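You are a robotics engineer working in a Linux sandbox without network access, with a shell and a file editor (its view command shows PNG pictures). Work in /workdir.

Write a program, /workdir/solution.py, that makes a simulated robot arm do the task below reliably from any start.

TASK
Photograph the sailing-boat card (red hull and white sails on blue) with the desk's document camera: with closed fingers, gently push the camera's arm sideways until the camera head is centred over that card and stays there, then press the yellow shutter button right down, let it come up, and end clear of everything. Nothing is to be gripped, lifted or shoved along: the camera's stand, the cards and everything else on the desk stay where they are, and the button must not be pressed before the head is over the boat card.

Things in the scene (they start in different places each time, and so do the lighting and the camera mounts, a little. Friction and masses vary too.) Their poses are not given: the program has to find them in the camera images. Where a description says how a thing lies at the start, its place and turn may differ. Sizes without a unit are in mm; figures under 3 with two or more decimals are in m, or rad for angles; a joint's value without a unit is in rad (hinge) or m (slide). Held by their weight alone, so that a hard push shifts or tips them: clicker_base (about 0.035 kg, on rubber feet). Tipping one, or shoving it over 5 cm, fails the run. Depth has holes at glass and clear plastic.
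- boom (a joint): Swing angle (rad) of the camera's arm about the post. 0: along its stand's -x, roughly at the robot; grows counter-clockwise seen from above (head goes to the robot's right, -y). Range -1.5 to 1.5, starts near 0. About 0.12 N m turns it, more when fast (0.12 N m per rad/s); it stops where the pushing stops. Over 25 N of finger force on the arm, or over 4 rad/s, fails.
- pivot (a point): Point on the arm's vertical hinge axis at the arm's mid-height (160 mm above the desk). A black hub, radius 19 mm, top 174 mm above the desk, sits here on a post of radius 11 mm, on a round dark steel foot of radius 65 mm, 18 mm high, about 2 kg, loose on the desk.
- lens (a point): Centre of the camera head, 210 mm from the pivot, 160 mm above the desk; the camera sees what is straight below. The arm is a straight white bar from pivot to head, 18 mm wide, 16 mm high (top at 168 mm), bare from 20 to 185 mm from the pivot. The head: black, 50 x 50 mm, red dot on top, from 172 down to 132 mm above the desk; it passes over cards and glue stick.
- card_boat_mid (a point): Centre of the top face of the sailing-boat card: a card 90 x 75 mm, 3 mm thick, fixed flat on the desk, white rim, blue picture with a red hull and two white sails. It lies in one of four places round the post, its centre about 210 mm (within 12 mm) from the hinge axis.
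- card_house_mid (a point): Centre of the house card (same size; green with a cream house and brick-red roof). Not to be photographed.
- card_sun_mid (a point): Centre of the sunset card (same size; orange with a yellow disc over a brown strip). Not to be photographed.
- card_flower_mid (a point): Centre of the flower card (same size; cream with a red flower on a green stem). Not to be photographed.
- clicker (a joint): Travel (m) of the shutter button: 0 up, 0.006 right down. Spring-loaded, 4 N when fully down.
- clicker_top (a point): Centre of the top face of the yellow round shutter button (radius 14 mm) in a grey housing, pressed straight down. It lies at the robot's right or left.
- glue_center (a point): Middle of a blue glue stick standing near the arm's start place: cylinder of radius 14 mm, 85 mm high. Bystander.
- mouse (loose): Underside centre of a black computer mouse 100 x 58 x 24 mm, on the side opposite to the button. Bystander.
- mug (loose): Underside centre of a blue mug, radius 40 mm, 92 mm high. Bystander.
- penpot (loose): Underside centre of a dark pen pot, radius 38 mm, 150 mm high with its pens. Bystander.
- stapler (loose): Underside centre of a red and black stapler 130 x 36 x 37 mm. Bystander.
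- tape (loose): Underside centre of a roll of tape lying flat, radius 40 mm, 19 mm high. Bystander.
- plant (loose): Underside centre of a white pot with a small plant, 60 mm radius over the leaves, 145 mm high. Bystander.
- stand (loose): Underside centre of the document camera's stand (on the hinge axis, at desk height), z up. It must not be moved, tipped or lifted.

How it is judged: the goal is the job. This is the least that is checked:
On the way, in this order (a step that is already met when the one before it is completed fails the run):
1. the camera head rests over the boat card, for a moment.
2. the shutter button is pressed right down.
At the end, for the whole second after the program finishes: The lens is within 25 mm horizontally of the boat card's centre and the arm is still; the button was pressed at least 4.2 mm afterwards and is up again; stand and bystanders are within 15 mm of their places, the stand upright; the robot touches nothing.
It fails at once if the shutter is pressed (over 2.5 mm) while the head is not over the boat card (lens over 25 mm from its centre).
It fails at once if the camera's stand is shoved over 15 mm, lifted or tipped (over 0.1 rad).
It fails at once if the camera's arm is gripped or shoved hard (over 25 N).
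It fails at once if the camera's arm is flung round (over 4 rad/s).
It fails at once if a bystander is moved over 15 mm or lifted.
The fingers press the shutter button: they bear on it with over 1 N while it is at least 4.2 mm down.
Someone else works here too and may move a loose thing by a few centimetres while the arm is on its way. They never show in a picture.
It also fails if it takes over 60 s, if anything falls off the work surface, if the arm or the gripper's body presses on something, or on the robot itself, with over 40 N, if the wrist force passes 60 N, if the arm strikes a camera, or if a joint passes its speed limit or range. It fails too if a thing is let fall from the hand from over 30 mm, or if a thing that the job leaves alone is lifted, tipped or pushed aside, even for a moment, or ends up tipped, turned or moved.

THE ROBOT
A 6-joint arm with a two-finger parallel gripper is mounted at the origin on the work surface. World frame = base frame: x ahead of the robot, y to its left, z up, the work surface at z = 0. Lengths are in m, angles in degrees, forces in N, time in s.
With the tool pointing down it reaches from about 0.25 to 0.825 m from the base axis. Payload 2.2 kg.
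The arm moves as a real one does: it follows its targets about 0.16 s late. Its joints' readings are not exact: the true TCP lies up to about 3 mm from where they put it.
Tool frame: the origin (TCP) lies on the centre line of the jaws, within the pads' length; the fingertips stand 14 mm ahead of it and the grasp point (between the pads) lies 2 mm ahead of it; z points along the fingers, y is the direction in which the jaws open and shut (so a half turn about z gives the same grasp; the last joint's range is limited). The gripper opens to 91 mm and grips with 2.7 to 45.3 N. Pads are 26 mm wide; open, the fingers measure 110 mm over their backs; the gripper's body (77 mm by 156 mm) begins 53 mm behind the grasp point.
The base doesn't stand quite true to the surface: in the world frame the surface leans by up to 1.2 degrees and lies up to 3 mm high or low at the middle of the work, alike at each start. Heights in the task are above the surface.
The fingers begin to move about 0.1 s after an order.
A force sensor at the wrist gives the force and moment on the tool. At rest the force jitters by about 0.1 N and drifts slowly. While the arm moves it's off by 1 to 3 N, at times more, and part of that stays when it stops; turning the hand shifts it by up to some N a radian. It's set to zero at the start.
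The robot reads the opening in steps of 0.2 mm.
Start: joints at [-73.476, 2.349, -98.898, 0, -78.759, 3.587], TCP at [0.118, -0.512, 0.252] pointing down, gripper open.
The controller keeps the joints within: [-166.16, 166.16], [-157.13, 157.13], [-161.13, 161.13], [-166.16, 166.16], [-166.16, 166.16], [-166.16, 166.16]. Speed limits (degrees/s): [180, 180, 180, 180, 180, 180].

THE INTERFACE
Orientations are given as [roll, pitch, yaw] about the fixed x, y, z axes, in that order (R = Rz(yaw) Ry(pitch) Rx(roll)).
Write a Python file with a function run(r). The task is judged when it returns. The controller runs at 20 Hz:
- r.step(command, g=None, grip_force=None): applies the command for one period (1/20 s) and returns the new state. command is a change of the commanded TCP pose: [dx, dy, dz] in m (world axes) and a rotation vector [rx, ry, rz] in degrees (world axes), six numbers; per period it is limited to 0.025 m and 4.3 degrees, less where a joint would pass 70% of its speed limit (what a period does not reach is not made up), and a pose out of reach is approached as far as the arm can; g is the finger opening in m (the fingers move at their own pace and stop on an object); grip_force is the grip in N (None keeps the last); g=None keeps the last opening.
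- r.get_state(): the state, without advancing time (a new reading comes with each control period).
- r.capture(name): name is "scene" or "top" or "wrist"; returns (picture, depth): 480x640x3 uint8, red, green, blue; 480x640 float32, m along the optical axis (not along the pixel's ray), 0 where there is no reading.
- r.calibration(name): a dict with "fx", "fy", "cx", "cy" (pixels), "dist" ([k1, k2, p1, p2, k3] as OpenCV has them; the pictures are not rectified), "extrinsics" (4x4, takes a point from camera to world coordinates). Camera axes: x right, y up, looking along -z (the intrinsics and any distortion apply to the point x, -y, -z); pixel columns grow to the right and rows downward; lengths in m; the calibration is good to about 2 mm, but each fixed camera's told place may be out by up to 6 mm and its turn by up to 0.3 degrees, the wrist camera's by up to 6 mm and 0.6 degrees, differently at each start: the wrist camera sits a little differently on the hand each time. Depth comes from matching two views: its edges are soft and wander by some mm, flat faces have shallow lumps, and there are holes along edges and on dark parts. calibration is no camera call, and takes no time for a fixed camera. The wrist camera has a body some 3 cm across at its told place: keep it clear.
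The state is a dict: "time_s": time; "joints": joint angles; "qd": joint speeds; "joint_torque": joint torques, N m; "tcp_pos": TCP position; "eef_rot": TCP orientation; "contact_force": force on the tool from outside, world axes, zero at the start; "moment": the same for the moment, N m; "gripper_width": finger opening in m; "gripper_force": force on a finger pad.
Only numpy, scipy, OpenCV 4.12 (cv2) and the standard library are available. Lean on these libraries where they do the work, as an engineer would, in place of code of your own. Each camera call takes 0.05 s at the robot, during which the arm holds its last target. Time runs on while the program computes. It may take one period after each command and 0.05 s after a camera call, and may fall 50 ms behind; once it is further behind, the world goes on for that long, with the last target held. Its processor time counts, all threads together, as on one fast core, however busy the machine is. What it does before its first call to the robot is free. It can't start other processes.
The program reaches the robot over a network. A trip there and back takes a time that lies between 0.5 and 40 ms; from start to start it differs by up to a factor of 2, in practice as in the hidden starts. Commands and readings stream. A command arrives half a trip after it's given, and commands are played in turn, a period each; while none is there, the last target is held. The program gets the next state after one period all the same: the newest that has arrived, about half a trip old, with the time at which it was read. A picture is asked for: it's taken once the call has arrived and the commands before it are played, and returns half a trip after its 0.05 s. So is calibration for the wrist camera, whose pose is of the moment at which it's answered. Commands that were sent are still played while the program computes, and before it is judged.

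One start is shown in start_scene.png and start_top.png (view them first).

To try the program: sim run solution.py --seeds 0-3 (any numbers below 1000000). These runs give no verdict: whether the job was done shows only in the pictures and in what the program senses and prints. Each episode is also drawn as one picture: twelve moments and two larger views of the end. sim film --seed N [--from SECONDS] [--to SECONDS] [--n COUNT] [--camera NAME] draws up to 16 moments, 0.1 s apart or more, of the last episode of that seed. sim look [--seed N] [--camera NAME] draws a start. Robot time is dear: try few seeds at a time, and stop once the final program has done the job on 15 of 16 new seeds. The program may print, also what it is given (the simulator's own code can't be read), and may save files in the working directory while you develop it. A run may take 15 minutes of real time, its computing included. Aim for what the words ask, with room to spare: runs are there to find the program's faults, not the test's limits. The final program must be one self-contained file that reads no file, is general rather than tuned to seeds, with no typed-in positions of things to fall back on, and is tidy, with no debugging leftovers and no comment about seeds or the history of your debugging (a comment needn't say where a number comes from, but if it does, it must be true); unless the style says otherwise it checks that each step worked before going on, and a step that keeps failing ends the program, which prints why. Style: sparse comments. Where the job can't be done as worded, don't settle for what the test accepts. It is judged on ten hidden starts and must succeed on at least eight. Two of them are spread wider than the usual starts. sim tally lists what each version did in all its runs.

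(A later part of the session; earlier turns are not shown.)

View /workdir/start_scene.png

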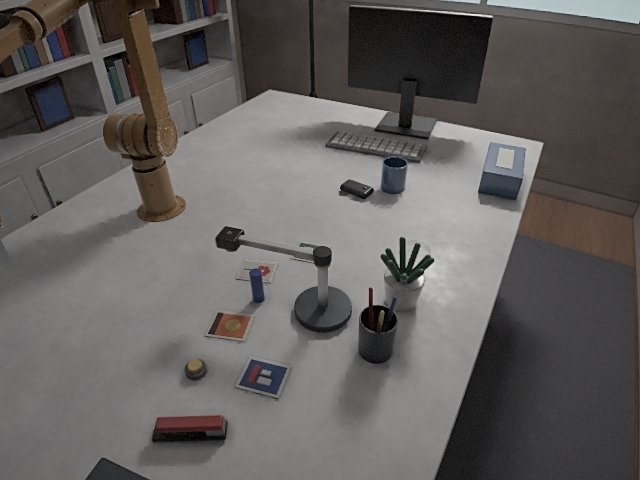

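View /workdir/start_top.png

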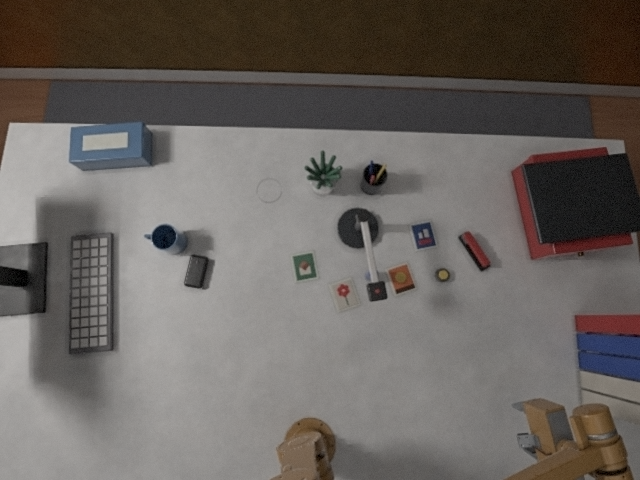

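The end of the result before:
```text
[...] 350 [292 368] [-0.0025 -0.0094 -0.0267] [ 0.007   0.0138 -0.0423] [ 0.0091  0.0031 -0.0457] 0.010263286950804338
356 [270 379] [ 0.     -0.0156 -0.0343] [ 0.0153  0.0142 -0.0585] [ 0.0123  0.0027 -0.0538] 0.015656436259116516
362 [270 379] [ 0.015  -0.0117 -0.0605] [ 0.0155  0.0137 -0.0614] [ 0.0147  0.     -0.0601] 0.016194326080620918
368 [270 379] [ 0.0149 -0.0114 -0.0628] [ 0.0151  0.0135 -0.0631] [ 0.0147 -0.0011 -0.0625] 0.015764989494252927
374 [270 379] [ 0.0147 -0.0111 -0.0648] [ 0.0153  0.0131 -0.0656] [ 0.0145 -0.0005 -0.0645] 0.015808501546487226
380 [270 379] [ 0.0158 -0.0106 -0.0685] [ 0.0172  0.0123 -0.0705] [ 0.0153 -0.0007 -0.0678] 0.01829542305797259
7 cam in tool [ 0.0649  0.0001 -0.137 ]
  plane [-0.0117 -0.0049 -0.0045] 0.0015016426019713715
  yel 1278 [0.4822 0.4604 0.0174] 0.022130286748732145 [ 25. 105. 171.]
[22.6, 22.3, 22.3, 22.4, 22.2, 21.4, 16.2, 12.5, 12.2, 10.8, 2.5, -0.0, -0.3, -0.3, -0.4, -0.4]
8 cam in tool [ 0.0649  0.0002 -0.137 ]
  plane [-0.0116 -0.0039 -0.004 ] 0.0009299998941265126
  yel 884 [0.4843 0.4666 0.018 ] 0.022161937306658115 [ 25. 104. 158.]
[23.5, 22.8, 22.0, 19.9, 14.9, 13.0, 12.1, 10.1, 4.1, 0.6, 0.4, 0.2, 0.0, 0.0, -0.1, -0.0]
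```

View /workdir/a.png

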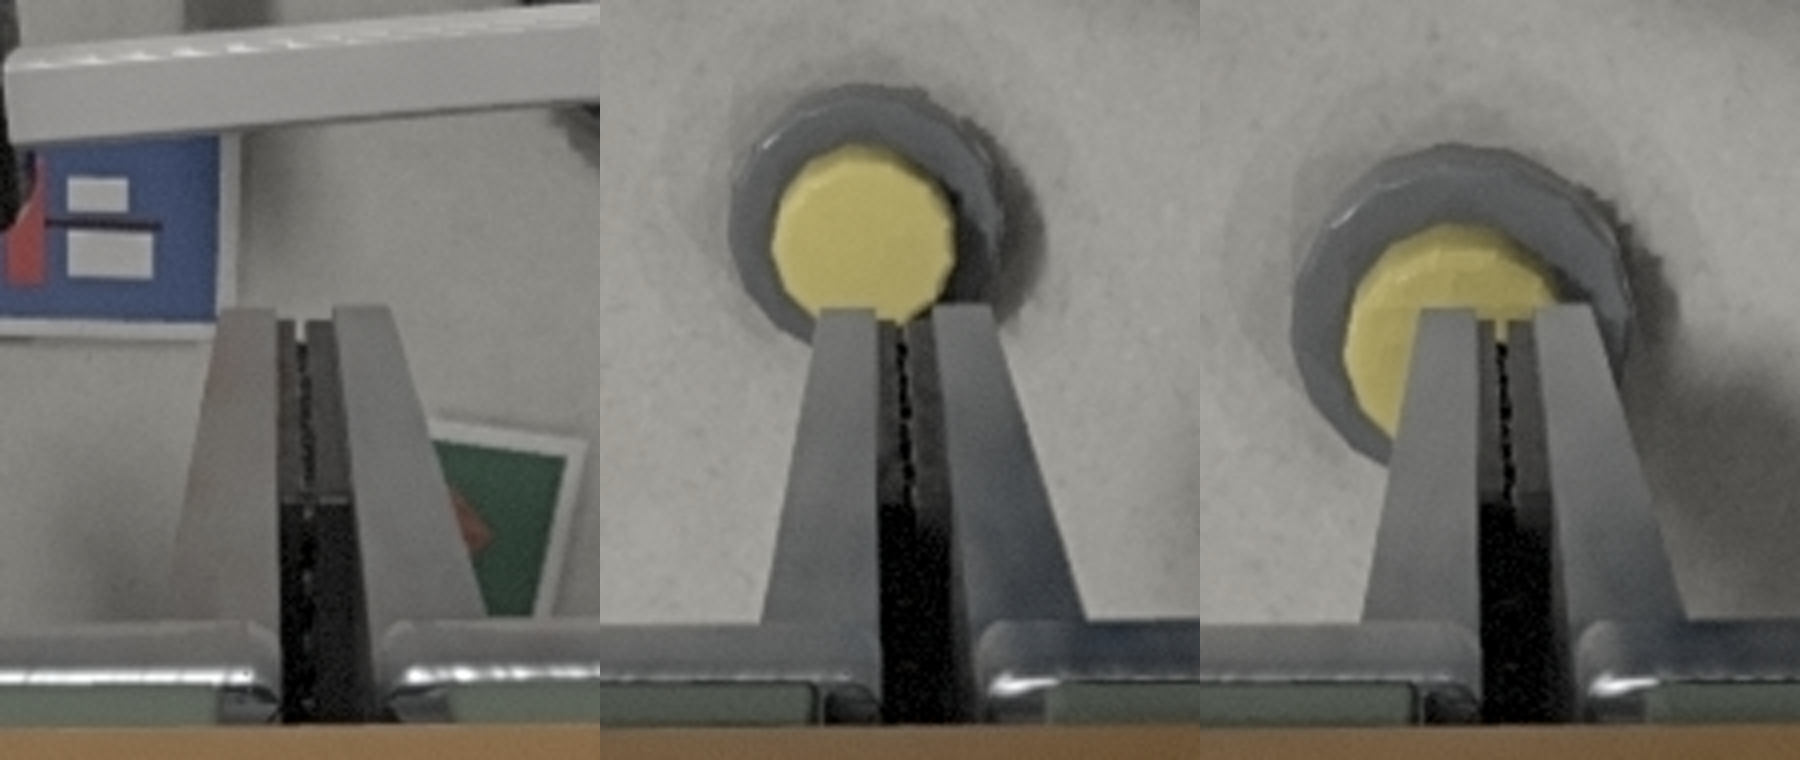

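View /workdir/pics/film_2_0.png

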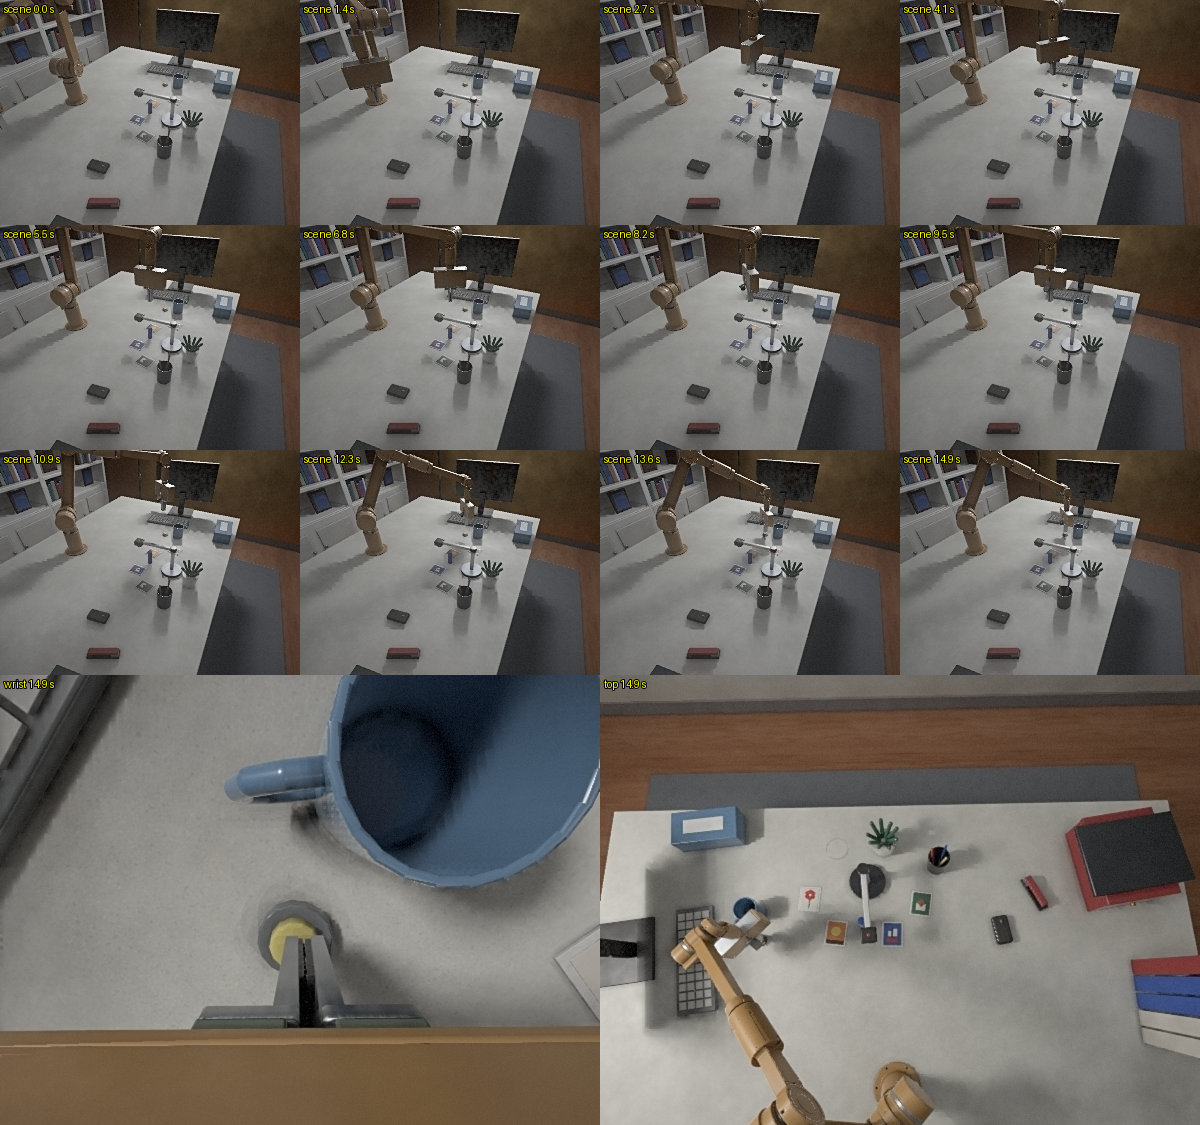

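```bash
cd /workdir; for s in $(seq 4 27); do sim look --seed $s --camera top >/dev/null; done; python3 -c "
import cv2,numpy as np
ims=[cv2.imread(f'pics/look_{i}.png')[110:370,80:560] for i in range(4,28)]
for i,m in enumerate(ims): cv2.putText(m,str(i+4),(5,250),0,.7,(0,255,255),2)
cv2.imwrite('b.png',np.vstack([np.hstack(ims[i:i+4]) for i in range(0,24,4)]))"
```

View /workdir/b.png

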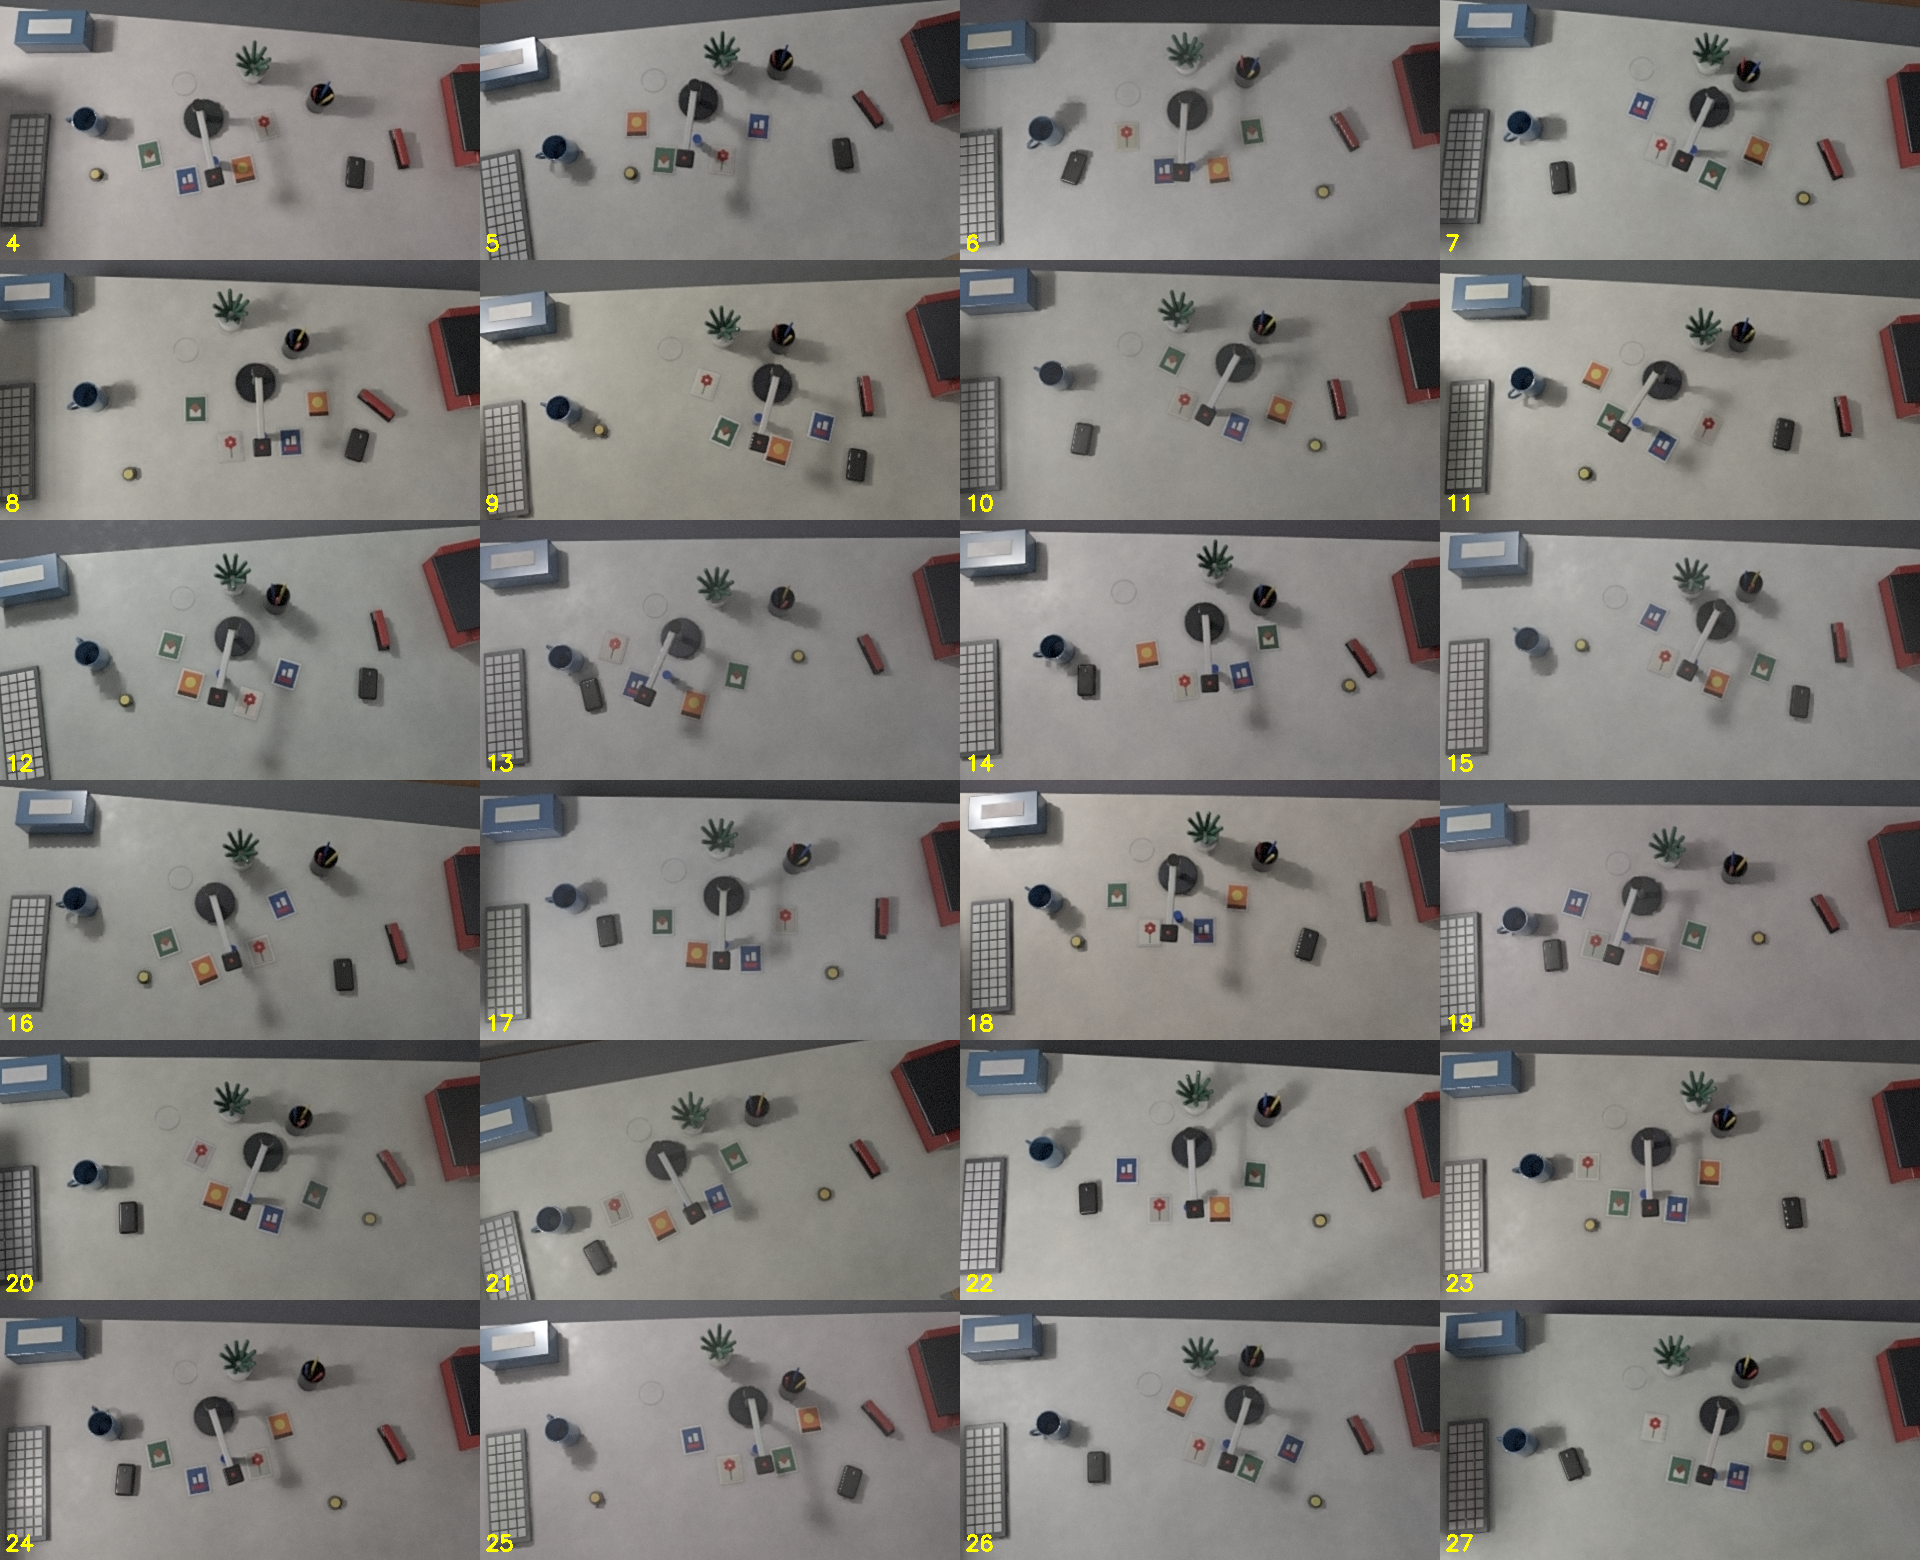

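```bash
cd /workdir; cat > solution.py <<'E'
"""Swing the document camera's head over the sailing-boat card, then press the shutter button."""
from collections import deque, namedtuple

import cv2
import numpy as np
from scipy.spatial.transform import Rotation

DT = 0.05

# Heights are above the desk.
BOOM_LENGTH = 0.210
BAR_HALF_WIDTH = 0.009
BAR_MID = 0.160
BAR_TOP = 0.168
DOT_HEIGHT = 0.173
CARD_HEIGHT = 0.003
BUTTON_HEIGHT = 0.022
BUTTON_RADIUS = 0.014
BUTTON_TRAVEL = 0.006

TIP = 0.014
FINGER_HALF_WIDTH = 0.013
YAW_JOINT_LIMIT = np.radians(152)
# Hand parts as boxes in the tool frame: centre x, half x, half y, underside above the fingertips.
HAND_BOXES = ((0.0, 0.0385, 0.078, 0.060), (0.045, 0.040, 0.022, 0.125))

TRAVEL_HEIGHT = 0.27
PUSH_HEIGHT = 0.146 + TIP
PUSH_RADIUS = 0.145
PUSH_GAP = 0.016
CENTRED = 0.005
OVER_CARD = 0.022
BOTTOMED_FORCE = 6.0

Boom = namedtuple("Boom", "pivot lens angle")


class Failure(Exception):
    pass


def unit(angle):
    return np.array([np.cos(angle), np.sin(angle)])


def bearing(v):
    return np.arctan2(v[1], v[0])


def wrap(angle):
    return (angle + np.pi) % (2 * np.pi) - np.pi


def blobs(mask, min_pixels):
    count, labels, stats, _ = cv2.connectedComponentsWithStats(mask.astype(np.uint8))
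    for i in range(1, count):
        if stats[i, cv2.CC_STAT_AREA] >= min_pixels:
            x, y, w, h = stats[i, :4]
            rows, cols = np.nonzero(labels[y:y + h, x:x + w] == i)
            yield rows + y, cols + x


class View:
    """One picture, with every pixel's colour class and its height above the fitted desk plane."""

    _rays = {}

    def __init__(self, r, name):
        image, depth = r.capture(name)
        calib = r.calibration(name)
        pose = np.asarray(calib["extrinsics"], np.float32)
        self.focal = calib["fx"]
        self.eye = pose[:3, 3].copy()
        self.rays = self._pixel_rays(name, calib, depth.shape) @ pose[:3, :3].T
        self.valid = depth > 0
        self.points = self.eye + self.rays * depth[..., None]
        if name == "wrist":
            self._align_to_fingers(r.get_state())
        x, y = self.points[..., 0], self.points[..., 1]
        self.in_reach = self.valid & (x > 0.15) & (x < 0.9) & (np.abs(y) < 0.68)
        self._fit_desk()
        self._classify(image)

    @classmethod
    def _pixel_rays(cls, name, calib, shape):
        if name not in cls._rays:
            k = np.array([[calib["fx"], 0, calib["cx"]], [0, calib["fy"], calib["cy"]], [0, 0, 1]])
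            pixels = np.indices(shape, np.float32)[::-1].reshape(2, -1).T
            n = cv2.undistortPoints(pixels[:, None].copy(), k, np.asarray(calib["dist"], float))
            n = n.reshape(*shape, 2)
            cls._rays[name] = np.dstack([n[..., 0], -n[..., 1], -np.ones(shape, np.float32)])
        return cls._rays[name]

    def _align_to_fingers(self, state):
        """Take out the wrist camera's mounting error, using the closed fingers as a known target."""
        axes = Rotation.from_euler("xyz", state["eef_rot"], degrees=True).as_matrix()
        p = (self.points[::2][self.valid[::2]] - state["tcp_pos"]) @ axes
        p = p[(p[:, 2] > -0.035) & (p[:, 2] < 0) & (np.abs(p[:, 1]) < 0.025) & (np.abs(p[:, 0] - 0.013) < 0.012)]
        if len(p) < 100:
            return
        face = np.median(p[:, 0])
        middle = np.mean(np.percentile(p[np.abs(p[:, 0] - face) < 0.002, 1], [3, 97]))
        shift = (axes @ [FINGER_HALF_WIDTH - face, -middle, 0]).astype(np.float32)
        self.eye += shift
        self.points += shift

    def _fit_desk(self):
        p = self.points[::4, ::4][self.in_reach[::4, ::4]].astype(float)
        p = p[np.abs(p[:, 2]) < 0.03]
        if len(p) < 500:
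            raise Failure("the desk is not in view")
        design = np.c_[p[:, :2], np.ones(len(p))]
        self.plane = np.array([0, 0, np.percentile(p[:, 2], 40)])
        for band in (0.012, 0.008, 0.006, 0.004, 0.004):
            near = np.abs(p[:, 2] - design @ self.plane) < band
            self.plane = np.linalg.lstsq(design[near], p[near, 2], rcond=None)[0]
        self.up = np.r_[-self.plane[:2], 1.0]
        self.height = np.where(self.valid, self.points @ self.up - self.plane[2], np.nan)

    def _classify(self, image):
        desk = self.in_reach[::4, ::4] & (np.abs(self.height[::4, ::4]) < 0.004)
        white = np.median(image[::4, ::4][desk], axis=0).astype(np.float32)
        red, green, blue = cv2.split(cv2.GaussianBlur(image.astype(np.float32), (3, 3), 0.6) / white)
        self.blue = (blue > 1.2 * red + 0.03) & (blue > 1.1 * green + 0.02)
        self.red = red > 1.12 * np.maximum(green, blue) + 0.04
        self.yellow = (np.minimum(red, green) > 1.17 * blue + 0.04) & (green > 0.8 * red) & (red > 0.9 * green)
        self.grey = np.abs(red - blue) < 0.15 * green + 0.04

    def on_level(self, pixels, height):
        """World x, y at which these pixels' rays meet the level `height` above the desk."""
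        rays = self.rays[pixels]
        reach = (height + self.plane[2] - self.eye @ self.up) / (rays @ self.up)
        return (self.eye + rays * reach[:, None])[:, :2]

    def pixel_area(self, xy, height):
        offset = self.point(xy, height) - self.eye
        return (np.linalg.norm(offset) / self.focal) ** 2

    def point(self, xy, height):
        return np.r_[xy, self.plane[:2] @ xy + self.plane[2] + height]

    def plumb(self, xy, rise):
        return xy + self.up[:2] * rise

    def between(self, low, high):
        return self.in_reach & (self.height > low) & (self.height < high)

    def surroundings(self, pixels, radius):
        mask = np.zeros(self.valid.shape, np.uint8)
        cv2.circle(mask, (round(pixels[1].mean()), round(pixels[0].mean())), max(round(radius), 2), 1, -1)
        return mask > 0


def find_boom(view):
    """The red dot with a bar leading away from it. Positions are given at the bar's mid-height."""
    level = view.between(0.153, 0.187)
    top = view.on_level(level, BAR_TOP)
    best, best_cover = None, 0.6
    near_level = cv2.dilate(level.astype(np.uint8), np.ones((5, 5), np.uint8)) > 0
    for dot in blobs(view.red & near_level & (level | ~view.valid), 2):
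        lens = view.on_level(dot, DOT_HEIGHT).mean(axis=0)
        scale = np.sqrt(view.pixel_area(lens, DOT_HEIGHT))
        if len(dot[0]) * scale ** 2 > 0.022 ** 2 or level[view.surroundings(dot, 0.018 / scale)].mean() < 0.5:
            continue
        rel = top - lens
        distance = np.linalg.norm(rel, axis=1)
        rel = rel[(distance > 0.04) & (distance < 0.18)]
        if len(rel) < 30:
            continue
        angles = np.radians(np.arange(-180, 180, 3))
        sample = rel[::max(1, len(rel) // 500)]
        across = sample @ unit(angles + np.pi / 2)
        votes = ((np.abs(across) < BAR_HALF_WIDTH) & (sample @ unit(angles) > 0)).sum(axis=0)
        along = unit(angles[votes.argmax()])
        for _ in range(2):
            bar = rel[(np.abs(rel @ [-along[1], along[0]]) < 0.016) & (rel @ along > 0)]
            along = unit(bearing(bar.mean(axis=0)))
        cover = (np.histogram(bar @ along, 14, (0.04, 0.18))[0] > 0).mean()
        if cover > best_cover:
            lens = view.plumb(lens, BAR_MID - DOT_HEIGHT)
            best, best_cover = Boom(lens + BOOM_LENGTH * along, lens, bearing(-along)), cover
    return best


def find_boat_card(view, pivot, whole):
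    """The point at the bar's mid-height over the flat blue picture that has red in it."""
    flat = ~(np.abs(view.height) > 0.03)
    red = view.red & flat
    best, best_area = None, 0.0008
    picture = cv2.morphologyEx(((view.blue & flat) | red).astype(np.uint8), cv2.MORPH_CLOSE, np.ones((3, 3), np.uint8))
    for blob in blobs(picture, 40):
        is_blue = view.blue[blob]
        if is_blue.mean() < 0.35 or red[blob].mean() < 0.02:
            continue
        centre, sides, _ = cv2.minAreaRect(view.on_level(blob, CARD_HEIGHT).astype(np.float32))
        short, long = sorted(sides)
        if abs(np.linalg.norm(centre - pivot) - BOOM_LENGTH) > 0.06 or long > 0.11:
            continue
        if whole and not (0.055 < short < 0.076 and 0.071 < long < 0.091):
            continue
        if short * long > best_area:
            best, best_area = view.plumb(np.array(centre), BAR_MID - CARD_HEIGHT), short * long
    return best


def find_button(view):
    """The centre of the raised yellow disc that has grey around it."""
    best, best_error = None, 0.010
    for blob in blobs(view.yellow & ~(view.height > 0.04), 15):
        seen = view.in_reach[blob]
        if seen.mean() < 0.3:
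            continue
        height = np.percentile(view.height[blob][seen], 70)
        if not 0.010 < height < 0.032:
            continue
        face = ~(view.height[blob] < height - 0.007)
        xy = view.on_level((blob[0][face], blob[1][face]), BUTTON_HEIGHT).astype(np.float32)
        centre, radius = cv2.minEnclosingCircle(xy)
        centre = np.array(centre)
        scale = np.sqrt(view.pixel_area(centre, BUTTON_HEIGHT))
        ring = view.surroundings(blob, 0.027 / scale) & ~view.surroundings(blob, 0.020 / scale)
        error = abs(radius - BUTTON_RADIUS) + 0.3 * abs(height - BUTTON_HEIGHT)
        if view.grey[ring].mean() > 0.5 and error < best_error:
            best, best_error = view.point(centre, height), error
    return best


class Arm:
    """Smooth moves with the tool pointing down. A pose is (x, y, z, yaw in rad)."""

    def __init__(self, r):
        self.r = r
        self.state = r.get_state()
        self.forces = deque(maxlen=12)
        self.rotation = Rotation.from_euler("xyz", self.state["eef_rot"], degrees=True)
        self.pose = np.r_[self.state["tcp_pos"], np.radians(self.state["eef_rot"][2])]

    def command(self, pose):
        rotation = Rotation.from_euler("xyz", [np.pi, 0, pose[3]])
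        turn = (rotation * self.rotation.inv()).as_rotvec(degrees=True)
        self.state = self.r.step(np.r_[pose[:3] - self.pose[:3], turn], g=0.0, grip_force=15)
        self.forces.append(np.array(self.state["contact_force"]))
        self.pose, self.rotation = np.array(pose, float), rotation

    def hold(self, seconds):
        for _ in range(round(seconds / DT)):
            self.command(self.pose)

    def follow(self, path, seconds, guard=None):
        """Play path(0..1). Returns False if the force jumped by more than `guard` (sideways, upward)."""
        steps = max(int(np.ceil(seconds / DT)), 6)
        for k in range(1, steps + 1):
            self.command(path((1 - np.cos(np.pi * k / steps)) / 2))
            jump = self.forces[-1] - self.forces[0]
            if guard and (np.linalg.norm(jump[:2]) > guard[0] or jump[2] > guard[1]):
                return False
        return True

    def move(self, pose, speed=0.3, guard=None):
        start, change = self.pose, pose - self.pose
        seconds = max(np.linalg.norm(change[:3]) / speed, abs(change[3]) / 0.9, 0.4)
        return self.follow(lambda s: start + s * change, seconds, guard)

    def settle(self):
        self.hold(0.45)
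        for _ in range(2):
            error = self.pose[:3] - self.state["tcp_pos"]
            if np.linalg.norm(error) < 0.003:
                return
            self.hold(0.3)
        goal = self.pose.copy()
        self.pose[:3] = self.state["tcp_pos"]
        self.move(goal, 0.1)
        self.hold(0.5)
        if np.linalg.norm(goal[:3] - self.state["tcp_pos"]) > 0.006:
            raise Failure(f"the arm cannot reach {np.round(goal[:3], 3)}")

    def rise(self, z, speed=0.2):
        self.move(np.r_[self.pose[:2], z, self.pose[3]], speed)

    def look(self, pose):
        self.move(pose)
        self.settle()
        return View(self.r, "wrist")


def yaw_margin(xy, yaw):
    return YAW_JOINT_LIMIT - np.abs(yaw - bearing(xy))


def beside_bar(view, pivot, angle, side, gap, height, facing):
    """Hand pose `gap` short of pushing the bar at `angle` in the sense `side` (+1: counter-clockwise)."""
    back = side * (BAR_HALF_WIDTH + FINGER_HALF_WIDTH + gap)
    xy = pivot + PUSH_RADIUS * unit(angle) - back * unit(angle + np.pi / 2)
    yaw = wrap(angle - np.pi) - facing * np.pi / 2
    spare = YAW_JOINT_LIMIT
    return np.r_[view.point(xy, height), np.clip(yaw, bearing(xy) - spare, bearing(xy) + spare)]


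def survey(r):
    for name in ("top", "scene", "top"):
        view = View(r, name)
        boom = find_boom(view)
        card = find_boat_card(view, boom.pivot, whole=False) if boom else None
        if card is not None:
            return view, boom, card
    raise Failure("the document camera and the boat card were not found")


def sight_button(r):
    for name in ("top", "scene", "top"):
        button = find_button(View(r, name))
        if button is not None:
            return button
    raise Failure("the shutter button was not found")


def look_for(arm, pose, find, what):
    for shift in ((0, 0, 0), (0.015, 0.015, 0.05), (-0.02, -0.02, 0.09)):
        view = arm.look(pose + np.r_[shift, 0])
        found = find(view)
        if found is not None:
            return view, found
    raise Failure(f"the wrist camera does not see {what}")


def push_boom(arm, view, boom, swing, facing):
    side = np.sign(swing)

    def pose(angle, gap, height):
        return beside_bar(view, boom.pivot, angle, side, gap, height, facing)

    arm.move(pose(boom.angle, PUSH_GAP, 0.205), 0.15)
    if arm.move(pose(boom.angle, PUSH_GAP, PUSH_HEIGHT), 0.06, guard=(6.0, 2.5)):
        lead = side * PUSH_GAP / PUSH_RADIUS
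        arm.move(pose(boom.angle, 0.004, PUSH_HEIGHT), 0.03)
        free = arm.follow(lambda s: pose(boom.angle + s * swing, 0.004 * (1 - s), PUSH_HEIGHT),
                          1.0 + abs(swing) / 0.4, guard=(5.0, 5.0))
        if free:
            arm.hold(0.5)
        else:
            print("the push met resistance")
        away = -side * 0.012 * unit(arm.pose[3] + facing * np.pi / 2 + np.pi * 1.5)
        arm.move(arm.pose + np.r_[away, 0, 0], 0.04)
    else:
        print("the fingers met something on the way down")
    arm.rise(view.point(arm.pose[:2], TRAVEL_HEIGHT)[2], 0.15)


def centre_head(arm, view, boom, card):
    """Push the head over the card and confirm it from above. Returns the boom as last seen."""
    goal = bearing(card - boom.pivot)
    facing = np.sign(wrap(goal - boom.angle))

    def above(angle):
        return beside_bar(view, boom.pivot, angle, facing, PUSH_GAP, TRAVEL_HEIGHT, facing)

    view, card = look_for(arm, above(goal), lambda v: find_boat_card(v, boom.pivot, whole=True), "the boat card")
    expected = boom.angle
    for pushes in range(5):
        view, boom = look_for(arm, above(expected), find_boom, "the camera's arm")
        swing = wrap(bearing(card - boom.pivot) - boom.angle)
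        miss = np.linalg.norm(card - boom.lens)
        print(f"lens {miss * 1000:.1f} mm from the card's centre, {swing * BOOM_LENGTH * 1000:+.1f} mm along the arc")
        out_of_tries = pushes == 4 or arm.state["time_s"] > 34
        if abs(swing) * BOOM_LENGTH < CENTRED or out_of_tries:
            break
        push_boom(arm, view, boom, swing, facing)
        expected = boom.angle + swing
    if miss > OVER_CARD:
        raise Failure("the head could not be brought over the boat card; the shutter was not pressed")
    return boom


def tall_points(view):
    """Rows of x, y, height for whatever stands high enough to be in the hand's way."""
    tall = cv2.erode(view.between(0.05, 0.2).astype(np.uint8), np.ones((2, 2), np.uint8)) > 0
    return np.c_[view.points[tall][:, :2], view.height[tall]]


def boom_points(boom):
    along, across = unit(boom.angle), unit(boom.angle + np.pi / 2)
    head = [boom.lens + a * along + b * across for a in (-0.025, 0, 0.025) for b in (-0.025, 0, 0.025)]
    xy = np.vstack([head, np.linspace(boom.pivot, boom.lens, 15)])
    return np.c_[xy, np.full(len(xy), DOT_HEIGHT)]


def press_yaw(button, obstacles, preferred):
    """The hand's turn that keeps its body and camera clear of things, and the clearance it gives."""
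    rel = obstacles[:, :2] - button[:2]
    near = np.linalg.norm(rel, axis=1) < 0.16
    stride = max(1, near.sum() // 3000)
    rel, heights = rel[near][::stride], obstacles[near, 2][::stride]
    yaws = bearing(button) + np.radians(np.arange(-150, 151, 5))
    clearance = np.full(len(yaws), 0.04)
    for centre, half_x, half_y, underside in HAND_BOXES:
        p = rel[heights > BUTTON_HEIGHT - BUTTON_TRAVEL + underside - 0.015]
        if len(p):
            dx = np.abs(p @ unit(yaws) - centre) - half_x
            dy = np.abs(p @ unit(yaws + np.pi / 2)) - half_y
            gap = np.hypot(np.maximum(dx, 0), np.maximum(dy, 0)) + np.minimum(np.maximum(dx, dy), 0)
            clearance = np.minimum(clearance, gap.min(axis=0))
    best = np.argmax(clearance - 0.003 * np.abs(yaws - preferred))
    return yaws[best], clearance[best]


def push_button(arm, button):
    """Lower the fingers until the button bottoms out. True if its spring's travel was felt on the way."""
    arm.hold(0.3)
    zero = np.mean([f[2] for f in list(arm.forces)[-4:]])
    touch = None
    while arm.pose[2] - TIP > button[2] - BUTTON_TRAVEL - 0.012:
        force, z = arm.state["contact_force"][2] - zero, arm.state["tcp_pos"][2]
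        if force > BOTTOMED_FORCE:
            break
        if force < 0.5:
            touch = None
        elif touch is None:
            touch = z
        speed = 0.010 if touch is None else 0.003
        arm.command(arm.pose - [0, 0, speed * DT, 0])
    arm.hold(0.3)
    force = arm.state["contact_force"][2] - zero
    travel = 0.0 if touch is None else touch - arm.state["tcp_pos"][2]
    print(f"pressed {travel * 1000:.1f} mm past first touch with {force:.1f} N")
    arm.rise(arm.pose[2] + 0.02, 0.03)
    return force > 4.5 and travel > 0.0035


def press_shutter(arm, button, boom, known):
    def over(height, back=0.0):
        return np.r_[button[:2] - back * unit(yaw), button[2] + TIP + height, yaw]

    high = TRAVEL_HEIGHT - BUTTON_HEIGHT - TIP
    fixed = np.vstack([boom_points(boom), known])
    yaw, _ = press_yaw(button, fixed, arm.pose[3])
    for _ in range(4):
        if arm.state["time_s"] > 50:
            break
        view, button = look_for(arm, over(high), find_button, "the shutter button")
        obstacles = np.vstack([fixed, tall_points(view)])
        yaw, clearance = press_yaw(button, obstacles, yaw)
        if clearance < 0.003:
            raise Failure("there is no room for the hand at the button")
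        arm.move(over(high))
        pressed = False
        if arm.move(over(0.045, 0.008), 0.14, guard=(8.0, 3.0)):
            arm.settle()
            seen = find_button(View(arm.r, "wrist"))
            if seen is not None and np.linalg.norm(seen[:2] - button[:2]) < 0.012:
                button = seen
                pressed = arm.move(over(0.012), 0.05, guard=(8.0, 3.0)) and push_button(arm, button)
        if pressed:
            arm.move(over(0.05, 0.008), 0.1)
            arm.settle()
            seen = find_button(View(arm.r, "wrist"))
        arm.rise(over(high)[2])
        if pressed:
            if seen is None or seen[2] < button[2] - BUTTON_TRAVEL / 2:
                raise Failure("the button was not seen to come up again")
            return
    raise Failure("the shutter button could not be pressed")


def run(r):
    arm = Arm(r)
    try:
        view, boom, card = survey(r)
        button = sight_button(r)
        known = tall_points(view)
        known = known[np.linalg.norm(known[:, :2] - boom.pivot, axis=1) > BOOM_LENGTH + 0.05]
        boom = centre_head(arm, view, boom, card)
        press_shutter(arm, button, boom, known)
        print("the boat card is photographed")
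    except Failure as why:
        print("stopped:", why)
    arm.hold(0.5)
E
cat > t0.py <<'E'
import pickle,numpy as np,time,solution as S
class Fake:
    def __init__(s,x):s.x=x
    def capture(s,n):return s.x[1]
    def calibration(s,n):return s.x[2]
    def get_state(s):return s.x[3]
if __name__=='__main__':
  np.set_printoptions(precision=4,suppress=True,linewidth=200)
  g=pickle.load(open('d/g0.pkl','rb'));o,l=pickle.load(open('d/e0.pkl','rb'))
  for x in [(n,*g[n],g['s']) for n in('top','scene')]+o:
    t=time.time();v=S.View(Fake(x),x[0]);t1=time.time();b=S.find_boom(v);c=S.find_boat_card(v,np.array([.68,.09]),x[0]=='wrist');u=S.find_button(v)
    print(x[0],b,c,u,round(t1-t,3),round(time.time()-t1,3),v.eye-x[2]['extrinsics'][:3,3])
E
python3 t0.py
```

```text
top Boom(pivot=array([0.6872, 0.0947]), lens=array([0.4778, 0.0793]), angle=np.float64(-3.067966606610889)) [0.4983 0.0101] [0.487  0.4633 0.0153] 0.045 0.009 [-0.  0.  0.]
scene None None None 0.037 0.003 [-0. -0. -0.]
wrist None [0.492 0.009] [0.4807 0.4648 0.0218] 0.046 0.004 [0.0044 0.0028 0.    ]
top Boom(pivot=array([0.6869, 0.0962]), lens=array([0.4776, 0.079 ]), angle=np.float64(-3.0593809024017737)) [0.4984 0.0101] [0.4864 0.464  0.0134] 0.01 0.005 [-0.  0.  0.]
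wrist Boom(pivot=array([0.6834, 0.0894]), lens=array([0.4738, 0.0769]), angle=np.float64(-3.0818616413398283)) [0.4936 0.0075] None 0.02 0.005 [ 0.0027 -0.0043  0.    ]
top None [0.4983 0.0102] [0.4874 0.463  0.0108] 0.011 0.005 [-0.  0.  0.]
scene None None None 0.01 0.003 [-0. -0. -0.]
wrist Boom(pivot=array([0.6803, 0.0954]), lens=array([0.4711, 0.0765]), angle=np.float64(-3.0514297033351596)) [0.4907 0.0049] None 0.018 0.005 [-0.0026  0.0043  0.    ]
wrist None None [0.4802 0.4657 0.0178] 0.018 0.004 [0.0011 0.005  0.    ]
wrist Boom(pivot=array([0.3964, 0.5821]), lens=array([0.5339, 0.4234]), angle=np.float64(-0.8566726801661823)) None [0.4826 0.4647 0.0181] 0.022 0.108 [0.0011 0.0049 0.    ]
wrist None None [0.4832 0.4669 0.0187] 0.018 0.003 [0.0013 0.0049 0.    ]
scene None None None 0.01 0.003 [-0. -0. -0.]
```

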